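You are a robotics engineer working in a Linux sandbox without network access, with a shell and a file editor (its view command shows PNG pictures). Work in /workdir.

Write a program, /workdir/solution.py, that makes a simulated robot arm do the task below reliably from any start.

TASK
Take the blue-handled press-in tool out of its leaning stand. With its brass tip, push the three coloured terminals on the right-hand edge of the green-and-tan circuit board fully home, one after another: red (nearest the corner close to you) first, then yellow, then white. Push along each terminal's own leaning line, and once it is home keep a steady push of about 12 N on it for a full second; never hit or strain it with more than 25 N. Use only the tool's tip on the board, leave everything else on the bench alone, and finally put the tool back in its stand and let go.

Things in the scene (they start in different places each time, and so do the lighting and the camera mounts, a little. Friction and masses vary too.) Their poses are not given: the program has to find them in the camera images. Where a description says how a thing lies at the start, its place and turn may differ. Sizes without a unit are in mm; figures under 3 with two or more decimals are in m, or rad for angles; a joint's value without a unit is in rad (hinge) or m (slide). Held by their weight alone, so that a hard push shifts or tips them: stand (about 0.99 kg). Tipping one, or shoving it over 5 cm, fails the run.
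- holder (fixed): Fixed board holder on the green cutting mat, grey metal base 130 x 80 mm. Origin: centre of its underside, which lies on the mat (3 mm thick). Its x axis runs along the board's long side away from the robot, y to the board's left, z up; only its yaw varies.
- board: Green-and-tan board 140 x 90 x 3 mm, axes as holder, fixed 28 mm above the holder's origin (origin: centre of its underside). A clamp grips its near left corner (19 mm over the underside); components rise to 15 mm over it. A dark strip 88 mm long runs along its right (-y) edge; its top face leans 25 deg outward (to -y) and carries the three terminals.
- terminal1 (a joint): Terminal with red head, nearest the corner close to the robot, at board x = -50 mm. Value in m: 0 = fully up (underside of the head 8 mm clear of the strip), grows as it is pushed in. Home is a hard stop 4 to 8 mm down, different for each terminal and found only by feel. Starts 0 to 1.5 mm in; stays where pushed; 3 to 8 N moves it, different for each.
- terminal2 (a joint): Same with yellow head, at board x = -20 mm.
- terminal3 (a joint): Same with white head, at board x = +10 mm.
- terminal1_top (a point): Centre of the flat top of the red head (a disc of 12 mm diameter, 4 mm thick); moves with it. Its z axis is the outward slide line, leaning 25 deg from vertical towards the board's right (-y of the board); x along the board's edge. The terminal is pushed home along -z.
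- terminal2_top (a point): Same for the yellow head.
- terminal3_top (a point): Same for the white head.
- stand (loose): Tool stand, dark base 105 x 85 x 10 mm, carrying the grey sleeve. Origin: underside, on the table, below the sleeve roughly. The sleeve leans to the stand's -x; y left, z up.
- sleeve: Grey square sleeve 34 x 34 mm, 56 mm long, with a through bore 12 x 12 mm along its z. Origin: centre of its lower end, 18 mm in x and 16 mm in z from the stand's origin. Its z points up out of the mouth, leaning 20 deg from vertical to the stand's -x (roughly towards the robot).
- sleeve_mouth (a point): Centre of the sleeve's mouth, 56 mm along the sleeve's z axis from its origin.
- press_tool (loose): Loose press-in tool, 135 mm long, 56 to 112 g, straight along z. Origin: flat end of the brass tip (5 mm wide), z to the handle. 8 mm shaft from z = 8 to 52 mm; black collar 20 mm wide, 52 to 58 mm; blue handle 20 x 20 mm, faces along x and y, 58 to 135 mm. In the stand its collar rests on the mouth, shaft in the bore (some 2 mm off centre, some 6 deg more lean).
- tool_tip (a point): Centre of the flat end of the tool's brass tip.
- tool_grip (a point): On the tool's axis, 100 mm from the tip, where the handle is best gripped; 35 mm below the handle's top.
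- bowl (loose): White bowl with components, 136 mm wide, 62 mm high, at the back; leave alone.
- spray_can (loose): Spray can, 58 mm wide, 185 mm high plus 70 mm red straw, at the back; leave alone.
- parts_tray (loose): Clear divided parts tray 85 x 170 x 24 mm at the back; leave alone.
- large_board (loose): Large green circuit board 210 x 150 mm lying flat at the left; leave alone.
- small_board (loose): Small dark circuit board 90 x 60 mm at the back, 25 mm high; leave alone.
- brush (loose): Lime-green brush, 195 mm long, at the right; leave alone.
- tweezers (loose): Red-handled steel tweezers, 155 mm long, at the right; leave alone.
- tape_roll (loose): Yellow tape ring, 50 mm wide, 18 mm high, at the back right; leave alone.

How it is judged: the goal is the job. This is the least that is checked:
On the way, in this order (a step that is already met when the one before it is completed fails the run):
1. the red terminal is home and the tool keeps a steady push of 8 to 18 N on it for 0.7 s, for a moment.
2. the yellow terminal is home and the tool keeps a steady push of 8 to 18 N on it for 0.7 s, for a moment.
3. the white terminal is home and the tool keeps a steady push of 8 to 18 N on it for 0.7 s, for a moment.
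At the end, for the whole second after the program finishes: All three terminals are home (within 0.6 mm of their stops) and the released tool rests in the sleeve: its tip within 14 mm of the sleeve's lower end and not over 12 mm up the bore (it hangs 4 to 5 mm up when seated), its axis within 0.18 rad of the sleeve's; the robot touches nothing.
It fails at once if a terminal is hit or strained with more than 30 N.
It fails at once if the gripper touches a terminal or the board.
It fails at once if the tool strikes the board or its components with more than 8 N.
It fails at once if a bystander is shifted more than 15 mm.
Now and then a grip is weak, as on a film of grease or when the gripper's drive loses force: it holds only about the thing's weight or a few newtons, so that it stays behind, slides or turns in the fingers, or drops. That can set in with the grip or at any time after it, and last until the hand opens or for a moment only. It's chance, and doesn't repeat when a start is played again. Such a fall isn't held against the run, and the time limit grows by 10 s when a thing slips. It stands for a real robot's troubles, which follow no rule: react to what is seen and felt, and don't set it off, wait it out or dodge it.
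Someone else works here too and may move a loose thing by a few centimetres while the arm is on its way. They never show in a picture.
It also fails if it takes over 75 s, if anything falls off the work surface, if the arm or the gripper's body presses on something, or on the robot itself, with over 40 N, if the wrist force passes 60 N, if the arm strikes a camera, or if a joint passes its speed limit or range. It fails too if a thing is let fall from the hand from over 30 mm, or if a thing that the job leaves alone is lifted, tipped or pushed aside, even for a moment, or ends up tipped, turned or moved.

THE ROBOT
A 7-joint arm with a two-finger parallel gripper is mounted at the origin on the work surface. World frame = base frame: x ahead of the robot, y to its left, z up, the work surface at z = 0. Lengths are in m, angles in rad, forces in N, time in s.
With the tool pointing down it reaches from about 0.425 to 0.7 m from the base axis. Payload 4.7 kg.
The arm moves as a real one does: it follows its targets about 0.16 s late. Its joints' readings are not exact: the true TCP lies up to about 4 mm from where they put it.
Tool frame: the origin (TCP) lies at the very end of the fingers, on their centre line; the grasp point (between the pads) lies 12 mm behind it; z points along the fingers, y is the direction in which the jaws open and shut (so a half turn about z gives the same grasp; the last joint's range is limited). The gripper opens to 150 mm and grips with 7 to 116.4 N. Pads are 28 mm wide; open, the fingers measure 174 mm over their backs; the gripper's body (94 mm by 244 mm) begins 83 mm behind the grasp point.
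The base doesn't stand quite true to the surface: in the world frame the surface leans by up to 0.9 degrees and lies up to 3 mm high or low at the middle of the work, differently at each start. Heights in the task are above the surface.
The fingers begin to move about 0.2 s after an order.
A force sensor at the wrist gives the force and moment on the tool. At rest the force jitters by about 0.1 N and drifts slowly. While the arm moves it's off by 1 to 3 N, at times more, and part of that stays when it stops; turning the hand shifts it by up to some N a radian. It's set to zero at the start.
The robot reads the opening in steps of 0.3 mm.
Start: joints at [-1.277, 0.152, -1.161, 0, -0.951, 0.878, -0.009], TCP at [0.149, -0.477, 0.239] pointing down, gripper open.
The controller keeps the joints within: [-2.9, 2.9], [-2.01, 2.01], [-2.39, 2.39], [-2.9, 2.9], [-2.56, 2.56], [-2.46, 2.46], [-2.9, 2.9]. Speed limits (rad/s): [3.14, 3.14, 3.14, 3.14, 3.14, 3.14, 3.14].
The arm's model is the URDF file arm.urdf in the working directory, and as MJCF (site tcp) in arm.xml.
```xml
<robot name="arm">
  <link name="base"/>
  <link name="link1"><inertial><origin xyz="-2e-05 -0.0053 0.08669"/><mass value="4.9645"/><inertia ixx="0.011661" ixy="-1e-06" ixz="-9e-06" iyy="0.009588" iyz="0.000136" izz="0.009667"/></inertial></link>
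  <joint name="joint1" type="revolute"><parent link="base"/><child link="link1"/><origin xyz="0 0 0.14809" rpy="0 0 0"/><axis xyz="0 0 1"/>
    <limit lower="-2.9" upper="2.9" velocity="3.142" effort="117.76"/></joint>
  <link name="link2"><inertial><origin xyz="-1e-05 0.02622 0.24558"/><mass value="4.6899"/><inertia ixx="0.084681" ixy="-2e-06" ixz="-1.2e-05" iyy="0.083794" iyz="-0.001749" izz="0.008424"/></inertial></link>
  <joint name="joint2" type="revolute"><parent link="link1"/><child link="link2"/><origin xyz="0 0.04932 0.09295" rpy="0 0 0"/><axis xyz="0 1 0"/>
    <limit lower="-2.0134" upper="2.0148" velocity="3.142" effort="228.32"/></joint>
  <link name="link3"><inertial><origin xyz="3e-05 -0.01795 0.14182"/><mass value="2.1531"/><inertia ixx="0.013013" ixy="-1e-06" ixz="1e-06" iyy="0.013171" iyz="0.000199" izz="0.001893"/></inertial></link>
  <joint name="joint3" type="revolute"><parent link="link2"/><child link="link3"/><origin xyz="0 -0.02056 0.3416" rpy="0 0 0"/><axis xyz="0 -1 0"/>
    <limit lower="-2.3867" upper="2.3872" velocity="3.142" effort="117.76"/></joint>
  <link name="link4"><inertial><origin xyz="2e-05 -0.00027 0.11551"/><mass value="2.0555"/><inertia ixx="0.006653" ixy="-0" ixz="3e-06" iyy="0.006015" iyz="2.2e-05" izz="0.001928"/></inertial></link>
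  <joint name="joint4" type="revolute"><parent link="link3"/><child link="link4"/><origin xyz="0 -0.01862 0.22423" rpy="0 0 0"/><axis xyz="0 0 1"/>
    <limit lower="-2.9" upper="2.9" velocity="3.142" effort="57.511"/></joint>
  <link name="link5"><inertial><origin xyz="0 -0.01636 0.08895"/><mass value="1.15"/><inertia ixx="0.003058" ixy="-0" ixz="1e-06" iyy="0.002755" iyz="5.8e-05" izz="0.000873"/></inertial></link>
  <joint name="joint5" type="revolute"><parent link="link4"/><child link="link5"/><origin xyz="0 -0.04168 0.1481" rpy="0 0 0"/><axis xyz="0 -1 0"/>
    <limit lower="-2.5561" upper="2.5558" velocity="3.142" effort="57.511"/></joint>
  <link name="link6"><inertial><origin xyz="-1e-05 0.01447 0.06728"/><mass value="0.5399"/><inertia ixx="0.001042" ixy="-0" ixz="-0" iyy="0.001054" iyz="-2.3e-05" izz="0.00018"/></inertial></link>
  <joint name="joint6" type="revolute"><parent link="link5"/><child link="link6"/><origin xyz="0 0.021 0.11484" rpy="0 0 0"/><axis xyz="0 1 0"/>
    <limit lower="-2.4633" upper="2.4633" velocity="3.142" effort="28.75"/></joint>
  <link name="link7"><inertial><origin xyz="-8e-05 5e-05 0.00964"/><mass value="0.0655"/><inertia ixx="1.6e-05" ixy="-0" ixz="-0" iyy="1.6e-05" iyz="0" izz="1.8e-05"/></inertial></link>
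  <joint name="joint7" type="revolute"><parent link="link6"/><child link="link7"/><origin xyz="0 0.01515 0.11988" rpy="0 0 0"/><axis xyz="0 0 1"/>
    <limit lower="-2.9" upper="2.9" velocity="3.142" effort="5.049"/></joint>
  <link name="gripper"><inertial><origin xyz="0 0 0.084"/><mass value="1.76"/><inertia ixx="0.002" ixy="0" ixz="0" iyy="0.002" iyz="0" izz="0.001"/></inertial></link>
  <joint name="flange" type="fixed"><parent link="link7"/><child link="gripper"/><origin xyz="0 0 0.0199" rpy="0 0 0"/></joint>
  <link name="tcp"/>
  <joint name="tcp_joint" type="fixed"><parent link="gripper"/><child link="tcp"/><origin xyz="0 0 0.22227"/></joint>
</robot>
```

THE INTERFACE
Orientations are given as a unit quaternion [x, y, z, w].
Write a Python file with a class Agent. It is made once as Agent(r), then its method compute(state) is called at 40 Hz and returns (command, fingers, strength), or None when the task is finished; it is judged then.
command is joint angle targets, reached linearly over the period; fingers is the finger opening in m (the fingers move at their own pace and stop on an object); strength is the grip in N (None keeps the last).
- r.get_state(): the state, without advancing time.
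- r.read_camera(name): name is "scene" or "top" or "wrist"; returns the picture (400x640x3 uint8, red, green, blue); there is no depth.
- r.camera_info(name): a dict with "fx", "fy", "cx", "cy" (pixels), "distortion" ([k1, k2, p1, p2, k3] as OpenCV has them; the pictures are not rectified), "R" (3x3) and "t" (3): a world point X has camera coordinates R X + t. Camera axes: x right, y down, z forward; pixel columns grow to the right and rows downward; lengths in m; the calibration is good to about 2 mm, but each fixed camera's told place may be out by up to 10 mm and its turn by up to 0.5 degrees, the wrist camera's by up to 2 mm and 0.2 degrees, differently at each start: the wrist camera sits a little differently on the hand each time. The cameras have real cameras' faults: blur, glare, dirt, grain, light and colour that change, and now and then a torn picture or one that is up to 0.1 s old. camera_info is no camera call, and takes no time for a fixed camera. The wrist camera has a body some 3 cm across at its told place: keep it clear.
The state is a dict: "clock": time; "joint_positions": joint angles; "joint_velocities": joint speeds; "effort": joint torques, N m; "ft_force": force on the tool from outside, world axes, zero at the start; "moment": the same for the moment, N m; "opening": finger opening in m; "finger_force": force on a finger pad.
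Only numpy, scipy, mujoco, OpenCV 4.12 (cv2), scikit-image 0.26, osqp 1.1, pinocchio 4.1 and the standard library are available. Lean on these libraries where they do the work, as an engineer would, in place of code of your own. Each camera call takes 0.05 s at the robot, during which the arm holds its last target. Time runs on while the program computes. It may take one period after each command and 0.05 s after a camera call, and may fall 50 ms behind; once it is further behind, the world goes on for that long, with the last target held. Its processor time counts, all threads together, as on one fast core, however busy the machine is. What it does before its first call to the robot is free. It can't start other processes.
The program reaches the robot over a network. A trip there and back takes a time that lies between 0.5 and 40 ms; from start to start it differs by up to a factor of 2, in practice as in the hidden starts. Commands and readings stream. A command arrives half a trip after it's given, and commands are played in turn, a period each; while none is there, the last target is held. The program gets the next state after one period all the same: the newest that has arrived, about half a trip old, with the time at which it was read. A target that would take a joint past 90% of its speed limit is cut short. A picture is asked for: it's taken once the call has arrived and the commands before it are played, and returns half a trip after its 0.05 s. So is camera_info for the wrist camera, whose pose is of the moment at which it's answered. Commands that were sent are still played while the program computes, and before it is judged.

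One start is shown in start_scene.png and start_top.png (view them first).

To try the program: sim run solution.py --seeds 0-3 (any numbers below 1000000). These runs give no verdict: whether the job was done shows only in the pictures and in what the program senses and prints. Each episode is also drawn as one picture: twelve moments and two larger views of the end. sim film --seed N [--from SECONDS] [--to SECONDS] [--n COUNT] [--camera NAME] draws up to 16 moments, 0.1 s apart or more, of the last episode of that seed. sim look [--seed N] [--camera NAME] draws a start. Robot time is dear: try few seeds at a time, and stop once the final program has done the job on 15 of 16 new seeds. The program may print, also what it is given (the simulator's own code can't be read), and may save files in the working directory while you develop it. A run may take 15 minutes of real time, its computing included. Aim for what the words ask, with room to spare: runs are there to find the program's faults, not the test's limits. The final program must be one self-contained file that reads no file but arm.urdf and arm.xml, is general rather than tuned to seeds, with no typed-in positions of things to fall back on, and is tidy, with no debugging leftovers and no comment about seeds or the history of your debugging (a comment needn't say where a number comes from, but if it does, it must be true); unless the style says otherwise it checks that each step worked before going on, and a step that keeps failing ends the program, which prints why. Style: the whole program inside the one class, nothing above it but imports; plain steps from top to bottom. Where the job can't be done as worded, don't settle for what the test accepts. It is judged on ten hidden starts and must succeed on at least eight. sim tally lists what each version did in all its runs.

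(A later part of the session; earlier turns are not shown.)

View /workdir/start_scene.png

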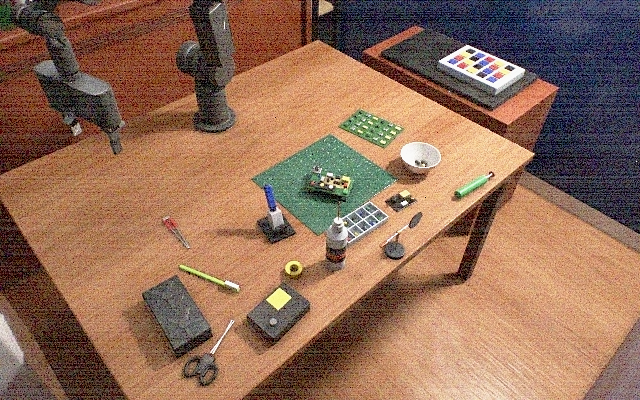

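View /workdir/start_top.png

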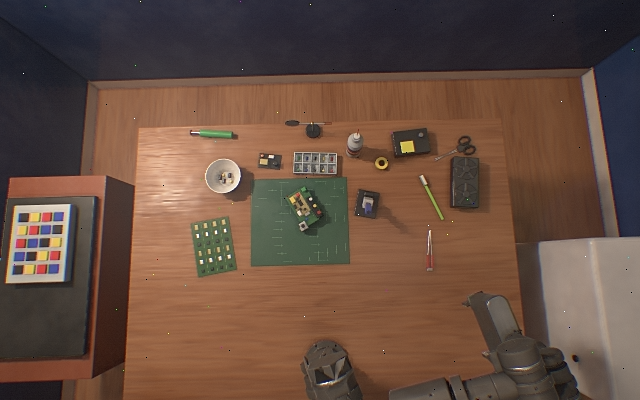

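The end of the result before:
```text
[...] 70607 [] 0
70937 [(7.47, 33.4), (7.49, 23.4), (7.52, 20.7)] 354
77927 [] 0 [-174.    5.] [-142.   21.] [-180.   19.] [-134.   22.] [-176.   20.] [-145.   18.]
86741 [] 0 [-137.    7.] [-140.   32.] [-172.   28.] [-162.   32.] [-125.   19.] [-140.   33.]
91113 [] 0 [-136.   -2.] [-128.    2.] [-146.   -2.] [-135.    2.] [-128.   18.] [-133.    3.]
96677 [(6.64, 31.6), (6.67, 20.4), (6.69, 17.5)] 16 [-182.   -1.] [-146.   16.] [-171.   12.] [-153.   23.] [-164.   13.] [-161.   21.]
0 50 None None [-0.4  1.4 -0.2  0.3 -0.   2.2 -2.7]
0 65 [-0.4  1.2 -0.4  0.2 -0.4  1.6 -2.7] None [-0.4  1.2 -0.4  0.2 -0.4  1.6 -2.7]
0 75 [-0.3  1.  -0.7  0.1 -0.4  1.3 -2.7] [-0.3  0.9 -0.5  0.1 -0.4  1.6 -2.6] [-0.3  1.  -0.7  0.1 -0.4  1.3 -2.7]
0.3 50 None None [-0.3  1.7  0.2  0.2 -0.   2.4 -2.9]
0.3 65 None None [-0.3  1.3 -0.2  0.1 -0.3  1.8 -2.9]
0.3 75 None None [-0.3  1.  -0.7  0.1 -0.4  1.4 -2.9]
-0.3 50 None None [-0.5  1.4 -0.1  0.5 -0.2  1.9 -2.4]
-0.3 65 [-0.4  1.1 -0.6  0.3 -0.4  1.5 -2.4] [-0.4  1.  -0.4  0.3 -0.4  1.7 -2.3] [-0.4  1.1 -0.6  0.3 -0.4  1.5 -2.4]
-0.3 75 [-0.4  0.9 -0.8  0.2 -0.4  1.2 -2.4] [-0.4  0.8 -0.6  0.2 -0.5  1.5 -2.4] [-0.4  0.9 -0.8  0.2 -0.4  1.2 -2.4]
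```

```bash
cd /workdir && cat -n solution.py | sed -n 1,420p
```

```bash
cd /workdir && cat -n solution.py | sed -n 420,900p; cat dev/hook.py dev/ed.py dev/f_*.py
```

```text
     1	import itertools
     2	from types import SimpleNamespace
     3	
     4	import cv2
     5	import mujoco
     6	import numpy as np
     7	from numpy.linalg import inv, norm
     8	from scipy.optimize import least_squares
     9	from scipy.spatial import ConvexHull
    10	from scipy.spatial.transform import Rotation
    11	
    12	
    13	class Agent:
    14	    """Takes the press-in tool, pushes the three terminals home and puts the tool back.
    15	
    16	    A bracket on the hand hides what is straight below the fingers from the wrist camera, so the
    17	    tool is gripped at a slant that brings its tip into view beside whatever it is aimed at.
    18	    Poses are 4x4 matrices. Steps are generators that yield once per control period.
    19	    """
    20	
    21	    PERIOD = 0.025
    22	    TRIES = 4
    23	    OPEN, FIRM, LIGHT = 0.10, 100.0, 7.0    # finger opening; grip forces
    24	    LEAN = np.radians(25)                   # of the terminals
    25	    PUSH, HOLD = 12.0, 1.3                  # force and time on a terminal that is home
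    26	    MOUTH = 0.056                           # length of the sleeve
    27	    BRACKET_ROW = 150                       # last picture row that is clear of the bracket
    28	    TIP_EDGE = np.array([0.002, 0, 0])      # the point of the tool that the camera sees as its end
    29	    NAMES = ("red", "yellow", "white")
    30	
    31	    def __init__(self, r):
    32	        cv2.setNumThreads(1)
    33	        self.model = mujoco.MjModel.from_xml_path("arm.xml")
    34	        self.data = mujoco.MjData(self.model)
    35	
    36	        # The sleeve, and the tool at rest in it, in the stand's frame.
    37	        self.sleeve = self.pose((0.018, 0, 0.016), (0, -np.radians(20), 0))
    38	        self.seated = self.sleeve @ self.pose((0.003, 0, 0.0048), (0, -0.105, 0))
    39	
    40	        # A part is a convex shape and the shade that it has more of than its surroundings, if any.
    41	        self.base_part = (self.box(0.105, 0.085, 0, 0.01, 0.001) + (0.01, 0, 0), "neutral")
    42	        self.sleeve_part = (self.place(self.sleeve, self.box(0.034, 0.034, 0, self.MOUTH)), None)
    43	        self.rim_part = (self.place(self.sleeve, self.box(0.034, 0.034, self.MOUTH, self.MOUTH)), None)
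    44	        self.bore_part = (self.place(self.sleeve, self.box(0.012, 0.012, self.MOUTH, self.MOUTH)), None)
    45	        self.handle_part = (self.box(0.02, 0.02, 0.06, 0.135, 0.002), "blue")
    46	        self.shaft_part = (self.cylinder(0.008, 0.004, 0.052), None)
    47	        self.head_part = (self.cylinder(0.012, -0.004, 0), "warm")
    48	        self.can_part = (np.vstack([self.cylinder(0.058, 0, 0.15), self.cylinder(0.024, 0.15, 0.18)]), None)
    49	
    50	        # Points that fill the fingers, the gripper's body and the wrist camera, in the hand's frame.
    51	        self.fingers = np.mgrid[-0.014:0.014:3j, -0.034:0.034:7j, -0.095:0:11j].reshape(3, -1).T
    52	        self.bulk = np.vstack([self.fingers,
    53	                               np.mgrid[-0.047:0.047:7j, -0.122:0.122:17j, -0.19:-0.095:6j].reshape(3, -1).T,
    54	                               np.mgrid[-0.092:-0.06:3j, -0.02:0.012:3j, -0.217:-0.17:3j].reshape(3, -1).T])
    55	
    56	        self.stand = None           # the stand's pose
    57	        self.board = None           # a point near the middle of the board
    58	        self.board_block = None     # the space it takes up: a frame, half length, half width and top
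    59	        self.can = None             # x and y of the spray can, the one bystander as tall as the hand is high
    60	        self.terminals = []         # per terminal: pose of its top, and how far it has been pushed
    61	        self.pressed = 0            # how many terminals are done
    62	        self.slant = None           # the angle between fingers and tool for a grip at the stand
    63	        self.held = None            # the tool's pose in the hand
    64	        self.trusted = None         # the same when it was last known well
    65	        self.slipped = False        # whether the tool has moved in the present grip
    66	
    67	        self.r = r
    68	        self.state = r.get_state()
    69	        self.q = np.array(self.state["joint_positions"])
    70	        self.parked = self.hand()
    71	        self.opening, self.grip = self.OPEN, self.FIRM
    72	        self.steps = self.job()
    73	
    74	    def compute(self, state):
    75	        self.state = state
    76	        try:
    77	            next(self.steps)
    78	        except StopIteration:
    79	            return None
    80	        except RuntimeError as reason:
    81	            self.say(f"giving up: {reason}")
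    82	            return None
    83	        return self.q.copy(), self.opening, self.grip
    84	
    85	    def say(self, text):
    86	        print(f"{self.state['clock']:5.1f} s  {text}")
    87	
    88	    # ------------------------------------------------------------------ the job
    89	
    90	    def job(self):
    91	        """One round does the job. After a slip or a drop the next round takes a new grip."""
    92	        overview = self.look("top")
    93	        self.board = self.spot_board(overview)
    94	        self.board_block = (self.pose(self.board), (0.085, 0.075, 0.02))
    95	        self.can = self.spot_can([overview, self.look("scene")])
    96	        yield from self.find_stand(self.spot_handle(overview, 0.11))
    97	        in_stand = True
    98	        for _ in range(self.TRIES):
    99	            yield from self.take_from_stand() if in_stand else self.take_from_bench()
   100	            if self.grip_is_sound() and self.pressed < 3:
   101	                yield from self.press_terminals()
   102	            if self.holding():
   103	                yield from self.return_tool()
   104	            in_stand, seated = yield from self.inspect_stand()
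   105	            if seated and self.pressed == 3:
   106	                self.say("done: three terminals home, tool seated in its stand")
   107	                return
   108	        raise RuntimeError("the tool keeps slipping or will not seat")
   109	
   110	    def find_stand(self, handle):
   111	        """Measures the stand, with the tool in it, from two sides of where the handle is thought to be."""
   112	        for _ in range(self.TRIES):
   113	            views = yield from self.look_from_both_sides(handle)
   114	            guess = self.spot_stand(views[1], self.pose((handle[0] + 0.025, handle[1], 0)), 0.9)
   115	            self.stand, quality = self.fit_stand(views, guess, (0.01, 0.01, 0.01, 0.003, 0.003, 0.1))
   116	            if quality > 0.7 and abs(self.stand[2, 3]) < 0.015:
   117	                return
   118	            handle = self.place(guess @ self.seated, (0, 0, 0.1))
   119	        raise RuntimeError("cannot find the stand")
   120	
   121	    def track_stand(self, view):
   122	        """Finds the stand anew, as it may have been moved. Returns how far, or infinity if it is not made out."""
   123	        before = self.stand
   124	        stayed, moved = (self.fit_stand([view], guess, (0.01, 0.01, 0, 0, 0, 0.1))
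   125	                         for guess in (before, self.spot_stand(view, before, 0.45)))
   126	        found, quality = moved if moved[1] > stayed[1] + 0.05 else stayed
   127	        if quality < 0.62:
   128	            return np.inf
   129	        self.stand = found
   130	        return norm(found[:3, 3] - before[:3, 3])
   131	
   132	    def take_from_stand(self):
   133	        for _ in range(self.TRIES + 2):
   134	            self.slant = max(np.radians((45, 40, 35, 30)), key=lambda slant: self.room_at_sleeve(self.grasp(slant)))
   135	            grasp = self.grasp(self.slant)
   136	            yield from self.move(self.above_handle())
   137	            shift = self.track_stand((yield from self.steady_look()))
   138	            if np.isinf(shift):
   139	                yield from self.move(self.up(0.04) @ self.hand())
   140	                yield from self.find_stand(self.place(self.stand @ self.seated, (0, 0, 0.1)))
   141	            if shift > 0.005:
   142	                continue
   143	            arrived = yield from self.move(self.stand @ self.seated @ inv(grasp), 0.8, stop_at=7)
   144	            if arrived and self.track_stand((yield from self.steady_look())) < 0.004:
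   145	                break
   146	        else:
   147	            raise RuntimeError("cannot line the fingers up with the handle")
   148	        yield from self.close_on(self.stand @ self.seated, grasp)
   149	        if not self.grip_is_sound():
   150	            self.say("no firm grip on the handle")
   151	            yield from self.let_go()
   152	            return
   153	        yield from self.carry(self.stand @ self.sleeve @ self.up(self.MOUTH + 0.06), 1.5)
   154	        self.check_grip((yield from self.steady_look()), fresh=True)
   155	
   156	    def take_from_bench(self):
   157	        """Picks up a tool that has fallen."""
   158	        self.say("the tool has fallen")
   159	        yield from self.move(self.up(max(0, 0.24 - self.hand()[2, 3])) @ self.hand())
   160	        yield from self.swing(self.parked)
   161	        views = yield from self.look_from_both_sides(self.spot_handle(self.look("top"), 0.02))
   162	        tool = self.fit_fallen_tool(views)
   163	        tool, grasp = self.plan_pick(tool)
   164	        hand = tool @ inv(grasp)
   165	        self.opening = 0.04
   166	        yield from self.swing(self.up(0.13) @ hand)
   167	        yield from self.move(self.up(0.01) @ hand, 1.0, stop_at=8)
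   168	        yield from self.move(hand, 0.8, stop_at=4)
   169	        yield from self.settle()
   170	        yield from self.close_on(tool, grasp)
   171	        yield from self.move(self.up(0.13) @ hand, 1.2)
   172	        self.check_grip((yield from self.steady_look()), fresh=True)
   173	
   174	    def plan_pick(self, tool):
   175	        """Chooses a grasp that is in reach and keeps the hand off the bench, board, stand and can."""
   176	        obstacles = [self.board_block,
   177	                     (self.stand @ self.pose((0.01, 0, 0)), (0.057, 0.047, 0.014)),
   178	                     (self.stand @ self.pose((0.015, 0, 0)), (0.04, 0.022, 0.08))]
   179	        grasps = ((50, 0.11), (57, 0.105), (65, 0.1), (65, 0.115), (75, 0.1), (75, 0.085))
   180	        for twist, (slant, height) in itertools.product((0, 0.3, -0.3), grasps):
   181	            turned = tool @ self.pose((0, 0, height), (twist, 0, 0)) @ self.up(-height)
   182	            hand = turned @ inv(self.grasp(np.radians(slant), height))
   183	            hand[2, 3] += max(0, self.place(tool, self.handle_part[0])[:, 2].min() + 0.002 - self.place(hand, self.fingers)[:, 2].min())
   184	            points = self.place(hand, self.bulk)
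   185	            hits = 0
   186	            for frame, (length, width, top) in obstacles:
   187	                x, y, z = self.place(inv(frame), points).T
   188	                hits += np.sum((abs(x) < length) & (abs(y) < width) & (z < top))
   189	            if not hits and self.room([hand, self.up(0.13) @ hand]) > 0.015:
   190	                return turned, inv(hand) @ turned
   191	        raise RuntimeError("the fallen tool lies where the hand cannot take it safely")
   192	
   193	    def find_terminals(self):
   194	        row_parts = [(self.head_part[0] + (0, y, 0), "warm") for y in (0.03, 0, -0.03)]
   195	        spread = (0.005, 0.005, 0.005, 0.02, 0, 0.05)
   196	        row = self.leaning(self.board + (0, 0, 0.015), np.arctan2(self.board[1], self.board[0]))
   197	        row = row @ self.pose((-0.04, 0.02, 0.015))
   198	        for _ in range(self.TRIES):
   199	            yield from self.swing(self.up(0.085) @ row @ self.pose((0, 0.085, 0)) @ inv(self.held))
   200	            near = yield from self.steady_look()
   201	            self.check_grip(near)
   202	            if not self.grip_is_sound():
   203	                return
   204	            row, _ = self.fit([near], row_parts, self.spot_row(near), spread)
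   205	            yield from self.carry(self.up(0.085) @ row @ self.pose((-0.01, -0.04, 0)))
   206	            far = yield from self.steady_look()
   207	            self.check_grip(far)
   208	            row, quality = self.fit([far, near], row_parts, row, spread)
   209	            if quality > 0.6 and abs(row[2, 3] - 0.052) < 0.015:
   210	                level = row @ self.pose(turn=(0, self.LEAN, 0))
   211	                self.board_block = (level @ self.pose((0.042, -0.02, 0)), (0.052, 0.076, 0.008))
   212	                tops = [self.fit([far, near], [self.head_part], row @ self.pose((0, y, 0)), (0, 0, 0.001, 0, 0, 0))[0]
   213	                        for y in (0.03, 0, -0.03)]
   214	                spin = max(self.spins(), key=lambda spin: self.room(
   215	                    [tops[-1] @ spin @ self.up(z) @ inv(self.held) for z in (-0.01, 0.03)]))
   216	                self.terminals = [SimpleNamespace(top=top @ spin, travel=0.0, tries=0) for top in tops]
   217	                return
   218	        raise RuntimeError("cannot find the terminals")
   219	
   220	    def press_terminals(self):
   221	        """Presses the terminals that are left, until all are home or the grip fails."""
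   222	        if self.terminals:
   223	            yield from self.swing(self.up(0.07) @ self.terminals[0].top @ self.up(0.02) @ inv(self.held))
   224	        else:
   225	            yield from self.find_terminals()
   226	        pushed = False
   227	        while self.pressed < 3 and self.grip_is_sound():
   228	            terminal = self.terminals[self.pressed]
   229	            terminal.tries += 1
   230	            if terminal.tries > self.TRIES + 1:
   231	                raise RuntimeError(f"cannot push the {self.NAMES[self.pressed]} terminal home")
   232	            yield from self.carry(terminal.top @ self.up(0.02))
   233	            view = yield from self.steady_look()
   234	            self.check_grip(view, pushed=pushed)
   235	            spread = (0.0002, 0.002, 0.005, 0, 0, 0) if terminal.travel else (0.002, 0.002, 0, 0, 0, 0)
   236	            top, quality = self.fit([view], [self.head_part], terminal.top, spread)
   237	            pushed = quality > 0.6 and self.grip_is_sound()
   238	            if pushed:
   239	                terminal.top = top
   240	                self.pressed += yield from self.press(terminal, view.eye)
   241	                yield from self.carry(self.hand_at(self.q) @ self.held @ self.up(0.03))
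   242	        yield from self.move(self.up(0.06) @ self.hand_at(self.q))
   243	
   244	    def press(self, terminal, eye):
   245	        """Pushes one terminal along its line. Returns whether it was held at home."""
   246	        line = terminal.top
   247	        zero = yield from self.rest_force()
   248	
   249	        # Come down to a light touch, a little aside, as the base joint will drag the tip the other way.
   250	        drag = np.cross((0, 0, 1), line[:3, 3]) @ line[:3, 1] / norm(line[:2, 3])
   251	        aside, height = -0.0025 * drag, 0.02
   252	        tip, force = self.feel(line, zero)
   253	        while force[2] < (1.3 if tip[2] < 0.006 else 3) and tip[2] > -0.005 and height > -0.012 and self.holding():
   254	            height -= self.PERIOD * np.clip(4 * (height - 0.001), 0.006, 0.03)
   255	            yield from self.aim(line, (0, aside, height))
   256	            tip, force = self.feel(line, zero)
   257	        touch = tip[2]
   258	        if abs(touch) >= 0.005:
   259	            self.say("the tip did not meet the head where it was seen")
   260	            return False
   261	
   262	        # The camera is least sure of distance, so an early or late touch shifts the heads along its line of sight.
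   263	        sight = self.place(inv(line), eye)
   264	        for other in self.terminals:
   265	            other.top = other.top @ self.pose(sight * touch / sight[2])
   266	        if abs(touch) > 0.0027:
   267	            return False
   268	
   269	        # Take up the play in the base joint, or the push would skid the tip off the sloping head.
   270	        height, play, start = touch - 0.0007, 0.0, self.state["joint_positions"][0]
   271	        while play < 0.022 and self.state["joint_positions"][0] < start + 0.0007:
   272	            play += 0.02 * self.PERIOD
   273	            yield from self.aim(line, (0, aside, height), play)
   274	        play -= 0.004
   275	
   276	        # Push until the force is steady and the head has stopped.
   277	        steady = []
   278	        for _ in range(round(8 / self.PERIOD)):
   279	            height -= self.PERIOD * np.clip(0.001 * (self.PUSH - force[2]), -0.008, 0.008)
   280	            play += self.PERIOD * 5 * max(0, -tip[0] - 0.001)
   281	            yield from self.aim(line, (0, aside, height), play)
   282	            tip, force = self.feel(line, zero)
   283	            steady = steady + [(tip[2], force[2])] if abs(force[2] - self.PUSH) < 1.5 else []
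   284	            held = np.array(steady[-round(self.HOLD / self.PERIOD):])
   285	            home = len(steady) * self.PERIOD >= self.HOLD and np.ptp(held[:, 0]) < 0.0005
   286	            if home or touch - tip[2] > 0.0105 or norm(tip[:2]) > 0.005 or force[2] > 20 or not self.holding():
   287	                break
   288	        terminal.travel += touch - tip[2]
   289	        if not home or terminal.travel < 0.0015:
   290	            self.say(f"the push on the {self.NAMES[self.pressed]} terminal did not end at a stop")
   291	            return False
   292	        self.say(f"{self.NAMES[self.pressed]} terminal home after {1000 * (touch - tip[2]):.1f} mm, "
   293	                 f"held at {held[:, 1].mean():.1f} N")
   294	        return True
   295	
   296	    def return_tool(self):
   297	        yield from self.swing(self.above_sleeve())
   298	        probes = iter((0.005, -0.01, 0.015, -0.02, 0.025, -0.03))
   299	        spin = None
   300	        for _ in range(2 * self.TRIES):
   301	            view = yield from self.steady_look()
   302	            shift = self.check_grip(view) + self.track_stand(view)
   303	            if np.isinf(shift):
   304	                yield from self.move(self.pose((0.01, 0, 0.02)) @ self.above_sleeve())
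   305	                spin = None
   306	                continue
   307	            gap = 0.03 if self.slipped else 0.016
   308	            if self.holding() and spin is not None and shift < 0.004:
   309	                bore = self.stand @ self.sleeve @ spin
   310	                depth = yield from self.insert(bore)
   311	                if not self.holding() or 0.02 < depth < np.inf:
   312	                    yield from self.let_go()
   313	                    return
   314	                self.say("the tip missed the bore")
   315	                if self.slipped and depth < np.inf:
   316	                    self.measure_on_rim((yield from self.steady_look()), bore, next(probes, 0))
   317	                    gap = 0.016
   318	                yield from self.carry(self.hand() @ self.held @ self.up(0.012 if depth < np.inf else 0.08))
   319	            if not self.holding():
   320	                return
   321	            spin = max(self.spins(), key=lambda spin: self.room_at_sleeve(self.held @ inv(spin), 0.015))
   322	            yield from self.carry(self.stand @ self.sleeve @ spin @ self.up(self.MOUTH + gap))
   323	        raise RuntimeError("cannot get the tool into the sleeve")
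   324	
   325	    def insert(self, bore):
   326	        """Lowers the tool, giving way sideways. Returns the tip's depth below the mouth where it was stopped,
   327	        or infinity if nothing stopped it."""
   328	        zero = yield from self.rest_force()
   329	        tip, force = self.feel(bore, zero)
   330	        start, target = tip[2], np.array([0, 0, tip[2]])
   331	        doubt = 0.01 if self.slipped else 0
   332	        limit = 3.5
   333	        while force[2] < limit and target[2] > -0.003 - 2 * doubt and self.holding():
   334	            target[:2] += self.PERIOD * 0.003 * (force[:2] - np.clip(force[:2], -1, 1))
   335	            target[2] -= self.PERIOD * (0.035 if 0.012 + doubt < target[2] < 0.04 - doubt else 0.014)
   336	            yield from self.aim(bore, target)
   337	            tip, felt = self.feel(bore, zero)
   338	            force = (force + felt) / 2
   339	            inside = tip[2] < self.MOUTH - 0.012 - doubt
   340	            limit = 3.5 if inside or tip[2] > start - 0.004 else 1.1
   341	            if inside and self.slipped and norm(force) > 1.5:
   342	                self.grip = self.LIGHT      # lets the bore turn the tool straight in the fingers
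   343	        yield from self.aim(bore, (*target[:2], tip[2]))
   344	        return self.MOUTH - tip[2] if force[2] > 0.7 else np.inf
   345	
   346	    def measure_on_rim(self, view, bore, probe):
   347	        """With the tip on the sleeve's rim, learns where it is in the hand. A hidden tip is guessed `probe` aside."""
   348	        tool = view.hand @ self.held
   349	        tip = self.place(inv(bore), tool[:3, 3]) + (probe, 0, 0)
   350	        tip[2] = self.MOUTH
   351	        pixel = self.sight_tip(view)
   352	        if pixel is not None:
   353	            def miss(xy):
   354	                return self.project(view, self.place(bore, self.TIP_EDGE + (*xy, self.MOUTH))) - pixel
   355	
   356	            tip[:2] = least_squares(miss, tip[:2]).x
   357	        x, y, z = self.place(inv(tool) @ bore, tip)
   358	        self.held = self.trusted = self.held @ self.pose((x, y, z), (0, -x / 0.1, 0))
   359	
   360	    def inspect_stand(self):
   361	        """Backs the open hand away. Returns whether the tool is in the sleeve, and whether it is fully seated."""
   362	        self.held, self.opening = None, self.OPEN
   363	        if norm(self.hand()[:2, 3] - self.stand[:2, 3]) > 0.13:
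   364	            return False, False
   365	        yield from self.move(self.above_handle())
   366	        view = yield from self.steady_look()
   367	        self.track_stand(view)
   368	        rises = np.arange(-0.01, 0.04, 0.001)
   369	        face = self.place(self.stand @ self.seated, [(0.01, 0, 0.059 + rise) for rise in rises])
   370	        pixels = self.project(view, face)[None]
   371	        blue = (self.shade(self.sample(view.rgb, pixels), "blue") * self.sample(view.clear, pixels))[0]
   372	        in_stand, rise = blue.max() > 12, rises[np.argmax(blue > blue.max() / 3)]
   373	        self.dbg = blue.max(), rise
   374	        return in_stand, in_stand and rise < 0.009
   375	
   376	    # ------------------------------------------------------------------ the grip
   377	
   378	    def grasp(self, slant, height=None):
   379	        """The tool's pose in a hand that holds it `height` from its tip, with the tip swung towards the camera."""
   380	        height = height or max(0.1, 0.058 / np.sin(slant))      # with little slant a higher grip keeps the tip in view
   381	        return self.pose((0, 0, -0.012), (0, np.pi - slant, 0)) @ self.up(-height)
   382	
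   383	    def above_handle(self):
   384	        return self.stand @ self.seated @ self.pose((0.02, 0, 0.065)) @ inv(self.grasp(self.slant))
   385	
   386	    def above_sleeve(self):
   387	        return self.stand @ self.pose((0.01, 0, 0.13), (0, -np.radians(27), 0)) @ inv(self.grasp(self.slant))
   388	
   389	    def close_on(self, tool, grasp):
   390	        self.opening, self.grip = 0.0, self.FIRM
   391	        for _ in range(round(1.2 / self.PERIOD)):
   392	            yield
   393	            if self.state["finger_force"] > 0.8 * self.FIRM:
   394	                break
   395	        yield from self.wait(0.15)
   396	        self.held, self.slipped = grasp.copy(), False
   397	        self.held[:3, 3] = self.place(inv(self.hand()), tool[:3, 3]) * (1, 0, 1)
   398	        self.trusted = self.held
   399	
   400	    def let_go(self):
   401	        self.held, self.opening, self.grip = None, self.OPEN, self.FIRM
   402	        for _ in range(round(2 / self.PERIOD)):
   403	            yield
   404	            if self.state["opening"] > 0.06:
   405	                return
   406	        raise RuntimeError("the fingers do not open")
   407	
   408	    def holding(self):
   409	        return self.held is not None and 0.012 < self.state["opening"] < 0.03
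   410	
   411	    def grip_is_sound(self):
   412	        return self.holding() and not self.slipped and self.state["finger_force"] > 0.3 * self.FIRM
   413	
   414	    def tip_pixel(self, view, held):
   415	        return self.project(view, self.place(view.hand @ held, self.TIP_EDGE))
   416	
   417	    def check_grip(self, view, fresh=False, pushed=False):
   418	        """Corrects the tool's pose in the hand by where its tip shows. Returns how far the tip was out.
   419	
   420	        More than a few pixels is a slip, and leaves the pose a guess. A push slides the tool up
```

```text
   420	        More than a few pixels is a slip, and leaves the pose a guess. A push slides the tool up
   421	        along its axis; its own weight slides it out, or swings it behind the bracket until it hangs plumb.
   422	        """
   423	        if not self.holding():
   424	            return 0.0
   425	        before, pixel = self.held, self.sight_tip(view)
   426	        row, trusted_row = (self.tip_pixel(view, held)[1] for held in (before, self.trusted))
   427	        slip = row < self.BRACKET_ROW - 10 if pixel is None else abs(pixel[1] - row) > (8 if fresh else 3)
   428	        if pixel is not None:
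   429	            start = self.trusted if slip else before
   430	            swung = slip and pixel[1] > trusted_row and not pushed
   431	            slid = not swung and (slip or not fresh)
   432	            spread = np.array([0.001, 0.002, 0.02 if slid else 0.001, 0.2 if swung else 0.015])
   433	
   434	            def moved(x):
   435	                return start @ self.up(0.1) @ self.pose(x[:3] * spread[:3], (0, x[3] * spread[3], 0)) @ self.up(-0.1)
   436	
   437	            self.held = moved(least_squares(lambda x: np.r_[2 * (self.tip_pixel(view, moved(x)) - pixel), x], np.zeros(4)).x)
   438	        elif slip:
   439	            self.held = self.pose((0, before[1, 3], 0)) @ self.grasp(self.slant - self.LEAN + 0.03, 0.108)
   440	        if slip:
   441	            self.slipped = True
   442	            self.say("the tool has slipped in the fingers")
   443	        elif not self.slipped:
   444	            self.trusted = self.held
   445	        return norm(self.held[:3, 3] - before[:3, 3])
   446	
   447	    # ------------------------------------------------------------------ moving and feeling
   448	
   449	    def hand_at(self, q):
   450	        self.data.qpos[:] = q
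   451	        mujoco.mj_kinematics(self.model, self.data)
   452	        hand = self.pose(self.data.site("tcp").xpos)
   453	        hand[:3, :3] = self.data.site("tcp").xmat.reshape(3, 3)
   454	        return hand
   455	
   456	    def hand(self):
   457	        return self.hand_at(self.state["joint_positions"])
   458	
   459	    def joints_for(self, hand, rounds=4):
   460	        """Inverse kinematics from the present target. The spare joint keeps the arm near an easy posture."""
   461	        posture = np.array([0, 0.3, -1.4, 0, -0.6, 1.1, 0])
   462	        weight = np.array([0.01, 0.01, 1, 0.1, 1, 1, 0.01])
   463	        q, jacobian = self.q, np.zeros((6, 7))
   464	        for _ in range(rounds):
   465	            error = np.concatenate(self.gap(self.hand_at(q), hand))
   466	            mujoco.mj_comPos(self.model, self.data)
   467	            mujoco.mj_jacSite(self.model, self.data, jacobian[:3], jacobian[3:], self.data.site("tcp").id)
   468	            system = np.block([[np.diag(2 * weight), jacobian.T], [jacobian, -1e-6 * np.eye(6)]])
   469	            step = np.linalg.solve(system, np.r_[weight * (posture - q), error])[:7]
   470	            q = q + step / max(1, np.abs(step).max() / 0.3)
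   471	            if norm(step) < 1e-4:
   472	                break
   473	        return q
   474	
   475	    def reach(self, hand):
   476	        """Joint angles that give this hand pose, or None if it is out of reach."""
   477	        q = self.joints_for(hand, 40)
   478	        q[6] = (q[6] + np.pi) % (2 * np.pi) - np.pi
   479	        in_range = np.all(np.abs(q) < self.model.jnt_range[:, 1] - 0.05)
   480	        return q if in_range and norm(self.gap(self.hand_at(q), hand)[0]) < 0.001 else None
   481	
   482	    def room(self, hands, enough=0.03):
   483	        """The least gap to the spray can over some hand poses, capped at `enough`; negative if one is out of reach."""
   484	        if any(self.reach(hand) is None for hand in hands):
   485	            return -1.0
   486	        points = np.vstack([self.place(hand, self.bulk) for hand in hands])
   487	        radius, height = norm(points[:, :2] - self.can, axis=1), points[:, 2]
   488	        to_can = np.hypot(np.maximum(radius - 0.029, 0), np.maximum(height - 0.185, 0))
   489	        to_straw = np.hypot(radius, np.maximum(height - 0.255, 0))
   490	        return min(to_can.min(), to_straw.min(), enough)
   491	
   492	    def room_at_sleeve(self, held, enough=0.03):
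   493	        tools = [self.stand @ self.sleeve @ self.pose((0.004, 0, z)) for z in (-0.005, 0.05, 0.12)]
   494	        return self.room([tool @ inv(held) for tool in tools], enough)
   495	
   496	    def spins(self):
   497	        """Turns about the tool's own axis, the smallest first. They move the hand but not the tip."""
   498	        return [self.pose(turn=(0, 0, angle)) for angle in (0, -0.45, 0.45, -0.9, 0.9, -1.35)]
   499	
   500	    def ramp(self, seconds):
   501	        u = np.linspace(0, 1, int(seconds / self.PERIOD) + 2)[1:]
   502	        return u ** 3 * (10 - 15 * u + 6 * u ** 2)
   503	
   504	    def swing(self, hand):
   505	        """A long move in joint space, arched by the shoulder to pass over what stands on the bench."""
   506	        start, end = self.q, self.reach(hand)
   507	        if end is None:
   508	            raise RuntimeError(f"{hand[:3, 3].round(3)} is out of reach")
   509	        span = np.abs(end - start).max()
   510	        for share in self.ramp(0.7 + 0.7 * span):
   511	            self.q = start + share * (end - start)
   512	            self.q[1] -= 0.025 * span * np.sin(np.pi * share)
   513	            yield
   514	
   515	    def move(self, hand, seconds=0, stop_at=25):
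   516	        """Moves the hand in a straight line. Returns False if a force of `stop_at` halted it."""
   517	        if self.reach(hand) is None:
   518	            raise RuntimeError(f"{hand[:3, 3].round(3)} is out of reach")
   519	        start, zero = self.hand_at(self.q), self.state["ft_force"]
   520	        shift, turn = self.gap(start, hand)
   521	        for share in self.ramp(max(seconds, 2.5 * norm(shift) ** 0.5, 1.25 * norm(turn) ** 0.5)):
   522	            between = self.pose(turn=share * turn) @ start
   523	            between[:3, 3] = start[:3, 3] + share * shift
   524	            self.q = self.joints_for(between)
   525	            yield
   526	            if norm(self.state["ft_force"] - zero) > stop_at:
   527	                self.q = np.array(self.state["joint_positions"])
   528	                return False
   529	        return True
   530	
   531	    def carry(self, tool, seconds=0):
   532	        if not (yield from self.move(tool @ inv(self.held), seconds)):
   533	            raise RuntimeError("the tool ran into something")
   534	
   535	    def aim(self, line, tip, play=0.0):
   536	        """Commands, for one period, the tool parallel to `line` with its tip at `tip` in that frame."""
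   537	        self.q = self.joints_for(line @ self.pose(tip) @ inv(self.held))
   538	        self.q[0] += play
   539	        yield
   540	
   541	    def feel(self, line, zero):
   542	        """The tip's position and the force on it, in the frame `line`."""
   543	        return (inv(line) @ self.hand() @ self.held)[:3, 3], (self.state["ft_force"] - zero) @ line[:3, :3]
   544	
   545	    def rest_force(self):
   546	        readings = []
   547	        for _ in range(6):
   548	            yield
   549	            readings.append(self.state["ft_force"])
   550	        return np.mean(readings, axis=0)
   551	
   552	    def wait(self, seconds):
   553	        for _ in range(round(seconds / self.PERIOD)):
   554	            yield
   555	
   556	    def settle(self):
   557	        trail = []
   558	        while len(trail) < 8 or (len(trail) < 40 and np.ptp(trail[-5:], axis=0).max() > 0.0005):
   559	            yield
   560	            trail.append(self.hand()[:3, 3])
   561	
   562	    # ------------------------------------------------------------------ pictures
   563	
   564	    def look(self, camera):
   565	        """The median of three frames, which removes a torn one and some of the grain."""
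   566	        first = self.r.read_camera(camera)
   567	        info = self.r.camera_info(camera)
   568	        self.state = self.r.get_state()
   569	        second, third = self.r.read_camera(camera), self.r.read_camera(camera)
   570	        return self.view_of(np.clip(first, np.minimum(second, third), np.maximum(second, third)), info, camera)
   571	
   572	    def view_of(self, picture, info, camera):
   573	        lens = np.array([[info["fx"], 0, info["cx"]], [0, info["fy"], info["cy"]], [0, 0, 1]])
   574	        rgb = cv2.undistort(picture, lens, np.array(info["distortion"])).astype(np.float32)
   575	        clear = np.zeros(rgb.shape[:2], np.uint8)
   576	        clear[5:-5, 8:-8] = 1
   577	        if camera == "wrist":
   578	            clear[self.BRACKET_ROW:, 228:376] = clear[215:] = 0
   579	        rotation, shift = np.array(info["R"]), np.array(info["t"])
   580	        return SimpleNamespace(rgb=cv2.GaussianBlur(rgb, (0, 0), 0.7), clear=clear, hand=self.hand(),
   581	                               matrix=lens @ np.c_[rotation, shift], eye=-rotation.T @ shift)
   582	
   583	    def steady_look(self):
   584	        yield from self.settle()
   585	        return self.look("wrist")
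   586	
   587	    def look_from_both_sides(self, point):
   588	        heading = np.arctan2(point[1], point[0]) / 2
   589	        views = []
   590	        for side in (-0.1, 0.09):
   591	            yield from self.swing(self.pose((*point[:2], 0.2), (0, 0, heading)) @ self.pose((-0.035, side, 0), (0, np.pi + 0.15, 0)))
   592	            views.append((yield from self.steady_look()))
   593	        return views
   594	
   595	    @staticmethod
   596	    def project(view, points):
   597	        image = points @ view.matrix[:, :3].T + view.matrix[:, 3]
   598	        return image[..., :2] / image[..., 2:]
   599	
   600	    @staticmethod
   601	    def sample(image, pixels):
   602	        return cv2.remap(image, pixels.astype(np.float32), None, cv2.INTER_LINEAR)
   603	
   604	    @staticmethod
   605	    def shade(rgb, name):
   606	        r, g, b = np.moveaxis(rgb, -1, 0)
   607	        if name == "blue":
   608	            return 200 * (b - (r + g) / 2) / (r + g + b + 30)
   609	        if name == "neutral":
   610	            return np.minimum(r, b) - np.maximum(r, g)
   611	        return r
   612	
   613	    def plan_view(self, view, centre, half, step):
   614	        """The picture laid out on a level grid round `centre`: colours, which cells are seen, and their places."""
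   615	        x, y = np.meshgrid(np.arange(-half[0], half[0], step), np.arange(-half[1], half[1], step))
   616	        points = np.dstack([x, y, 0 * x]) + centre
   617	        pixels = self.project(view, points)
   618	        return self.sample(view.rgb, pixels), self.sample(view.clear, pixels), points.reshape(-1, 3)
   619	
   620	    # ------------------------------------------------------------------ rough searches
   621	
   622	    def spot_handle(self, view, height):
   623	        """The bluest handle-sized patch within the arm's reach, the can's label apart."""
   624	        rgb, clear, points = self.plan_view(view, (0.5, -0.05, height), (0.24, 0.48), 0.002)
   625	        r, g, b = cv2.split(cv2.GaussianBlur(rgb, (0, 0), 2))
   626	        blue = clear * np.maximum(b - np.maximum(r, g), 0) / (r + g + b + 60)
   627	        score = cv2.GaussianBlur(blue, (0, 0), 5).ravel() * (norm(points[:, :2] - self.can, axis=1) > 0.06)
   628	        self.dbg = score, points
   629	        return points[score.argmax()]
   630	
   631	    def spot_board(self, view):
   632	        """The tan patch on the green mat."""
   633	        rgb, _, points = self.plan_view(view, (0.54, 0, 0.035), (0.24, 0.45), 0.002)
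   634	        r, g, b = cv2.split(cv2.GaussianBlur(rgb, (0, 0), 1.5))
   635	        greens, _ = cv2.findContours(np.uint8(g > 1.08 * r), cv2.RETR_EXTERNAL, cv2.CHAIN_APPROX_SIMPLE)
   636	        mat = cv2.fillConvexPoly(np.zeros_like(r), cv2.convexHull(max(greens, key=cv2.contourArea)), 1)
   637	        tan = cv2.erode(mat, np.ones((7, 7))) * np.maximum(r - b, 0) * (g > 0.8 * r)
   638	        return points[cv2.GaussianBlur(tan, (0, 0), 12).argmax()]
   639	
   640	    def spot_can(self, views):
   641	        """Where at the back of the bench both fixed cameras show the spray can's outline."""
   642	        shifts = np.mgrid[0:0.2:0.004, 0:0.1:0.004, 0:1].reshape(3, -1).T
   643	        corners = [(0.68, y, 0) for y in np.arange(-0.4, 0.39, 0.1)]
   644	        score = 1.0
   645	        for view in views:
   646	            slopes = self.slopes(view)
   647	            tiles = [self.match(view, slopes, self.pose(corner), [self.can_part], [], shifts).reshape(50, 25) for corner in corners]
   648	            score = score * np.maximum(cv2.dilate(np.hstack(tiles), np.ones((5, 5))), 0)    # the cameras disagree a little
   649	        x, y = np.unravel_index(cv2.blur(score, (3, 3)).argmax(), score.shape)
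   650	        return np.array([x, y]) * 0.004 + corners[0][:2]
   651	
   652	    def spot_stand(self, view, guess, turn):
   653	        """The place within 7 cm and `turn` of a guess where the stand's outlines best follow the picture's edges."""
   654	        slopes = self.slopes(view)
   655	        shifts = np.mgrid[-0.07:0.07:47j, -0.07:0.07:47j, 0:1].reshape(3, -1).T
   656	        found = []
   657	        for yaw in np.arange(-turn, turn + 0.01, 0.075):
   658	            pose = guess @ self.pose(turn=(0, 0, yaw))
   659	            score = self.match(view, slopes, pose, *self.stand_parts(pose), shifts)
   660	            found.append((score.max(), self.pose(shifts[score.argmax()]) @ pose))
   661	        return max(found, key=lambda place: place[0])[1]
   662	
   663	    @staticmethod
   664	    def slopes(view):
   665	        """Edge directions as doubled angles, so that it makes no odds which side is the brighter."""
   666	        down, across = np.gradient(view.rgb, axis=(0, 1))
   667	        strength = (down ** 2 + across ** 2).sum(2) + 60
   668	        doubled = np.dstack([(across ** 2 - down ** 2).sum(2), 2 * (across * down).sum(2)])
   669	        return cv2.GaussianBlur(doubled * (view.clear / strength)[..., None], (0, 0), 1)
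   670	
   671	    def match(self, view, slopes, pose, parts, hiders, shifts):
   672	        """For each shift of a body, how well its outlines run along edges."""
   673	        points, normals = (np.vstack(each)[::3] for each in zip(*self.outlines(view, pose, parts, hiders)))
   674	        x, y = normals.T
   675	        met = self.sample(slopes, self.project(view, self.place(pose, points) + shifts[:, None]))
   676	        return (met[..., 0] @ (x * x - y * y) + met[..., 1] @ (2 * x * y)) / len(x)
   677	
   678	    def spot_row(self, view):
   679	        """A red, a yellow and a white spot 30 mm apart with dark between. Returns the middle one's pose."""
   680	        rgb, clear, points = self.plan_view(view, (*self.board[:2], 0.05), (0.11, 0.11), 0.001)
< truncated lines 262-282 >
...gleam change the brass's colour, so it is known by its outline: end, taper and sides.
   702	        """
   703	        column, row = self.tip_pixel(view, self.held)
   704	        handle_shows = self.shade(view.rgb[self.BRACKET_ROW, round(column)], "blue") > 12
   705	        rows = np.arange(10, 85, 0.5) if handle_shows else np.arange(65, self.BRACKET_ROW - 6, 0.5)
   706	        ends = np.dstack(np.meshgrid(column + np.arange(-5, 5.1, 0.5), rows))
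   707	        colour = 2 * view.rgb - view.rgb.mean(2, keepdims=True)     # differences in hue count double
   708	        down, across = (norm(slope, axis=2) for slope in np.gradient(colour, axis=(0, 1)))
   709	        level = cv2.morphologyEx(down, cv2.MORPH_TOPHAT, np.ones((7, 1))) / (down + across + 8)
   710	        upright = cv2.morphologyEx(across, cv2.MORPH_TOPHAT, np.ones((1, 7))) / (down + across + 8)
   711	        upright[self.BRACKET_ROW:] = 0.25       # what is hidden counts neither for nor against
   712	
   713	        def support(edge, offsets):
   714	            return np.mean([self.sample(edge, ends + offset) for offset in offsets], axis=0)
   715	
   716	        score = support(level, [(x, 0) for x in range(-2, 3)])
   717	        for side in (-1, 1):
   718	            score *= support(upright, [(side * (2.6 + 0.3 * y), y) for y in range(2, 9)])
   719	            score *= support(upright, [(side * 6, y) for y in range(11, 29, 2)])
   720	            score *= support(upright, [(side * 6.2, y) for y in range(29, 47, 2)])
   721	        score = score ** (1 / 7) + 0.07 * (abs(ends[..., 1] - row) < 3)
   722	        self.score = score
   723	        if score.max() < 0.3:
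   724	            return None
   725	        column, row = ends.reshape(-1, 2)[score.argmax()]
   726	        rows = round(row) + np.arange(-3, 4)
   727	        return np.array([column, np.average(rows, weights=down[rows, round(column)] ** 2 + 1e-9)])
   728	
   729	    # ------------------------------------------------------------------ fitting shapes to pictures
   730	
   731	    def stand_parts(self, stand):
   732	        """The stand's parts that can be seen, and what else hides them."""
   733	        parts = [self.rim_part, self.sleeve_part, self.base_part]
   734	        if self.held is None:
   735	            return parts, [self.place(stand @ self.seated, self.box(0.024, 0.024, 0.052, 0.137))]
   736	        return [self.bore_part] + parts, []
   737	
   738	    def fit_stand(self, views, guess, spread):
   739	        parts, hiders = self.stand_parts(guess)
   740	        return self.fit(views, parts, guess, spread, hiders)
   741	
   742	    def fit_fallen_tool(self, views):
   743	        ends = []
   744	        for view in views:
   745	            r, g, b = cv2.split(view.rgb)
   746	            blobs, _ = cv2.findContours(view.clear * (b > 1.2 * np.maximum(r, g)), cv2.RETR_EXTERNAL, cv2.CHAIN_APPROX_NONE)
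   747	            if not blobs:
   748	                raise RuntimeError("cannot see the fallen tool")
   749	            centre, axes, variance = cv2.PCACompute2(max(blobs, key=cv2.contourArea)[:, 0].astype(float), None)
   750	            half = axes[0] * variance[0] ** 0.5
   751	            if ends and half @ (ends[0][1] - ends[0][0]) < 0:
   752	                half = -half
   753	            ends.append(centre + [-half, half])
   754	        points = cv2.triangulatePoints(views[0].matrix, views[1].matrix, ends[0].T, ends[1].T)
   755	        first, second = (points[:3] / points[3]).T
   756	        fits = []
   757	        for axis in (second - first, first - second):
   758	            turn, _ = Rotation.align_vectors([axis, (0, 0, 1)], [(0, 0, 1), (1, 0, 0)], weights=[np.inf, 1])
   759	            guess = self.pose((first + second) / 2, turn.as_rotvec()) @ self.up(-0.098)
   760	            fits.append(self.fit(views, [self.handle_part, self.shaft_part], guess, (0.02, 0.02, 0.01, 0.2, 0.2, 0)))
   761	        tool, quality = max(fits, key=lambda fit: fit[1])
   762	        if quality < 0.5:
   763	            raise RuntimeError("cannot make out how the fallen tool lies")
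   764	        return tool
   765	
   766	    def fit(self, views, parts, guess, spread, hiders=()):
   767	        """Moves a body until its parts' outlines lie on edges in the views.
   768	
   769	        `spread` is how far the guess may be out along and about its own axes. Each part hides the
   770	        ones after it. Returns the pose and the share of the outline that found its edge.
   771	        """
   772	        spread = np.r_[spread, [0.5] * len(parts)]      # blur shrinks or swells each part by some pixels
   773	
   774	        def posed(x):
   775	            return guess @ self.pose(*(x * spread)[:6].reshape(2, 3))
   776	
   777	        def misses(x):
   778	            pose, swell = posed(x), (x * spread)[6:]
   779	            return np.concatenate([((self.project(e.view, self.place(pose, e.outline)) - e.pixels) * e.normals).sum(1) + swell[k]
   780	                                   for k, e in edges])
   781	
   782	        x = np.zeros_like(spread)
   783	        for search in (8, 5, 3, 3):
   784	            pose = posed(x)
   785	            edges = [(k, self.edges(view, pose, *outline, parts[k][1], search))
   786	                     for view in views for k, outline in enumerate(self.outlines(view, pose, parts, hiders)) if len(outline[0])]
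   787	            strong = np.concatenate([e.strong for _, e in edges])
   788	            for _ in range(2):
   789	                weight = strong / np.hypot(1, misses(x) * 3 / search)
   790	                x = least_squares(lambda x: np.r_[weight * misses(x), x], x, method="lm", max_nfev=25).x
   791	        return posed(x), np.sum(strong & (np.abs(misses(x)) < 1.2)) / max(len(strong), 20)
   792	
   793	    def outlines(self, view, pose, parts, hiders):
   794	        """Per part: points along its unhidden outline, in the body's frame, and the outward normals in the picture."""
   795	        if self.holding():
   796	            hiders = [*hiders, self.place(view.hand @ self.held, self.shaft_part[0])]
   797	        hulls = [ConvexHull(self.project(view, hider)) for hider in hiders]
   798	        found = []
   799	        for points, _ in parts:
   800	            hull = ConvexHull(self.project(view, self.place(pose, points)))
   801	            ring = np.r_[hull.vertices, hull.vertices[0]]
   802	            sides = np.diff(hull.points[ring], axis=0)
   803	            ends = np.r_[0, np.cumsum(norm(sides, axis=1))]
   804	            stops = np.arange(0.5, ends[-1], max(1.5, ends[-1] / 120))
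   805	            outline = np.column_stack([np.interp(stops, ends, axis) for axis in points[ring].T])
   806	            normals = sides[np.searchsorted(ends, stops) - 1, ::-1] * (1, -1)
   807	            pixels = self.project(view, self.place(pose, outline))
   808	            shown = np.ones(len(stops), bool)
   809	            for other in hulls:
   810	                shown &= (pixels @ other.equations[:, :2].T + other.equations[:, 2]).max(1) > 2.5
   811	            found.append((outline[shown], normals[shown] / norm(normals[shown], axis=1, keepdims=True)))
   812	            hulls.append(hull)
   813	        return found
   814	
   815	    def edges(self, view, pose, outline, normals, shade, search):
   816	        """For each outline point that is in view, the best edge within `search` pixels across it."""
   817	        pixels = self.project(view, self.place(pose, outline))
   818	        shown = self.sample(view.clear, pixels[None])[0] > 0
   819	        offsets = np.arange(-search - 1, search + 1.1, 0.5)
   820	        across = self.sample(view.rgb, pixels[:, None] + offsets[:, None] * normals[:, None])
   821	        inner, outer, offsets = across[:, :-2], across[:, 2:], offsets[1:-1]
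   822	        step = self.shade(inner, shade) - self.shade(outer, shade) if shade else norm(inner - outer, axis=2) / 2
   823	        best = 1 + (step * np.exp(-0.5 * (offsets / search) ** 2))[:, 1:-1].argmax(1)
   824	        before, peak, after = (step[np.arange(len(best)), best + k] for k in (-1, 0, 1))
   825	        offset = offsets[best] + np.clip(0.25 * (after - before) / np.maximum(2 * peak - before - after, 1e-3), -0.5, 0.5)
   826	        return SimpleNamespace(view=view, outline=outline[shown], normals=normals[shown], strong=peak[shown] > 3,
   827	                               pixels=(pixels + offset[:, None] * normals)[shown])
   828	
   829	    # ------------------------------------------------------------------ geometry
   830	
   831	    @staticmethod
   832	    def pose(position=(0, 0, 0), turn=(0, 0, 0)):
   833	        matrix = np.eye(4)
   834	        matrix[:3, :3] = cv2.Rodrigues(np.array(turn, float))[0]
   835	        matrix[:3, 3] = position
   836	        return matrix
   837	
   838	    def up(self, distance):
   839	        return self.pose((0, 0, distance))
   840	
   841	    def leaning(self, position, board_yaw):
   842	        """A frame with z up a terminal's line and x up the slope of its head, towards the board's middle."""
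   843	        return self.pose(position, (0, 0, board_yaw + np.pi / 2)) @ self.pose(turn=(0, -self.LEAN, 0))
   844	
   845	    @staticmethod
   846	    def place(pose, points):
   847	        return np.asarray(points) @ pose[:3, :3].T + pose[:3, 3]
   848	
   849	    @staticmethod
   850	    def gap(start, goal):
   851	        return goal[:3, 3] - start[:3, 3], Rotation.from_matrix(goal[:3, :3] @ start[:3, :3].T).as_rotvec()
   852	
   853	    @staticmethod
   854	    def box(length, width, bottom, top, bevel=0.0):
   855	        signs = np.array(list(itertools.product((-1, 1), repeat=3)))
   856	        half = np.array([length, width, top - bottom]) / 2
   857	        corners = np.vstack([signs * (half - bevel * (1 - axis)) for axis in np.eye(3)])
   858	        return np.unique(corners + (0, 0, (bottom + top) / 2), axis=0)
   859	
   860	    @staticmethod
   861	    def cylinder(diameter, bottom, top):
   862	        angles = np.linspace(0, 2 * np.pi, 24, endpoint=False)
   863	        return np.array([(diameter / 2 * np.cos(a), diameter / 2 * np.sin(a), z) for a in angles for z in (bottom, top)])

import pickle, os, traceback, sys
np.set_printoptions(precision=1, suppress=True, linewidth=200)
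_A = Agent
class Agent(_A):
    def __init__(self, r):
        self.LOG=[]; self.PICS=[]; self.tag=''
        super().__init__(r)
        self.ID='%05d'%int(abs(r.camera_info('top')['t'][1])*1e7%1e5)
    def where(self):
        g=self.steps; n=[]
        while g is not None and hasattr(g,'gi_code'): n.append(g.gi_code.co_name); g=g.gi_yieldfrom
        if 'press' in n: return 'press%d'%self.pressed
        if 'insert' in n: return 'in'
        return n[1] if len(n)>1 else ''
    def view_of(self, picture, info, camera):
        self.PICS.append(dict(im=picture,info=info,name=camera,st=dict(self.state),tag=self.tag,held=self.held,stand=self.stand))
        return super().view_of(picture, info, camera)
    def fit(self,views,parts,guess,spread,hiders=()):
        T,q=super().fit(views,parts,guess,spread,hiders)
        f=sys._getframe(1)
        if f.f_code.co_name=='fit_stand': f=f.f_back
        self.NOTE.append('%.1f %s q%.2f d%s at %s'%(self.state['clock'],f.f_code.co_name,q,self.place(inv(guess),T[:3,3])*1e3,T[:3,3]*1e3))
        return T,q
    NOTE=[]
    def sight_tip(self,view):
        p=super().sight_tip(view)
        self.NOTE.append('%.1f tip %.2f %s exp %s'%(self.state['clock'],getattr(self,'score',np.zeros(1)).max(),p,self.project(view,self.place(view.hand@self.held,(.002,0,0)))))
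        return p
    def feel(self,line,zero):
        t,f=super().feel(line,zero); self.TR.append(np.r_[t*1e3,f]); return t,f
    def press(self,*a):
        self.TR=[]; t=self.state['clock']; ok=yield from super().press(*a); T=np.array(self.TR); c=T[(T[:,5]>1.3)&(T[:,2]<6)]
        if len(c): print('   press %.1fs touch %.1f x %.1f..%.1f y %.1f..%.1f Fmax %.1f end'%(self.state['clock']-t,c[0,2],c[:,0].min(),c[:,0].max(),c[:,1].min(),c[:,1].max(),T[:,5].max()),T[-1])
        if SNAP: self.look('wrist')
        return ok
    def insert(self,*a):
        self.TR=[]; ok=yield from super().insert(*a); T=np.array(self.TR)
        print('   insert %.1f'%(ok*1e3),'side max %.1f'%norm(T[:,3:5],axis=1).max(),'axial in top 25mm %.1f'%T[T[:,2]>40,5].max(),'end',T[-1]); return ok
    def compute(self, state):
        try: out=super().compute(state)
        except Exception: print(traceback.format_exc()); out=None
        if out is not None: self.tag=self.where(); out=self.meddle(out)
        self.LOG.append((dict(state),self.q.copy(),self.tag))
        if out is None:
            self.reach=lambda h:1; print('can gap %.0f mm'%(1e3*self.room([self.hand_at(l[0]['joint_positions']) for l in self.LOG[::4]],1)),'slant',self.slant and round(np.degrees(self.slant)))
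            pickle.dump((self.LOG,self.PICS[:70]),open(f'dev/run_{self.ID}.pkl','wb')); print('saved',self.ID)
            open(f'dev/run_{self.ID}.txt','w').write('\n'.join(self.NOTE)+'\n')
        return out
    def meddle(self,out): return out
SNAP=True
s=open('solution.py').read()
def between(a,b,new):
    global s
    i=s.index(a); j=s.index(b,i); s=s[:i]+new+s[j:]
def rep(a,b):
    global s
    assert s.count(a)==1,(s.count(a),a); s=s.replace(a,b)
def save(): open('solution.py','w').write(s)
_B=Agent
class Agent(_B):
    t0=None
    def meddle(self,out):
        if self.t0 is None and self.tag==WHEN: self.t0=self.state['clock']
        if self.t0 and self.state['clock']<self.t0+.5: return out[0],.0225,out[2]
        return out
_B=Agent
class Agent(_B):
    first=True
    def take_from_stand(self):
        if not self.first:
            yield from super().take_from_stand(); return
        self.first=False
        a,h=VAR; true=_A.grasp(self,np.radians(a),h); print('really',VAR)
        self.grasp=lambda *a,**k:true; self.check_grip=lambda *a,**k:0
        yield from super().take_from_stand()
        del self.grasp, self.check_grip
        self.held=self.trusted=self.grasp(self.slant)
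        self.check_grip((yield from self.steady_look()))
    def press_terminals(self): raise RuntimeError('test over, regrip sound'); yield
_B=Agent
class Agent(_B):
    weak=None; n=0
    def compute(self,st):
        if self.weak: st=dict(st,finger_force=100.)
        return super().compute(st)
    def meddle(self,out):
        if self.weak is None and self.tag=='press1': self.weak=True
        if self.weak and out[1]>0: self.weak=False
        return (out[0],out[1],7.) if self.weak else out
    def find_stand(self,n):
        yield from super().find_stand(n); self.stand=self.stand@self.pose((-.03,.025,0),(0,0,.15))
    def return_tool(self):
        self.n+=1; self.stand=self.stand@(self.pose((.035,-.02,0),(0,0,-.15)) if self.n==1 else self.pose((-.03,.03,0),(0,0,.1)))
        yield from super().return_tool()
```

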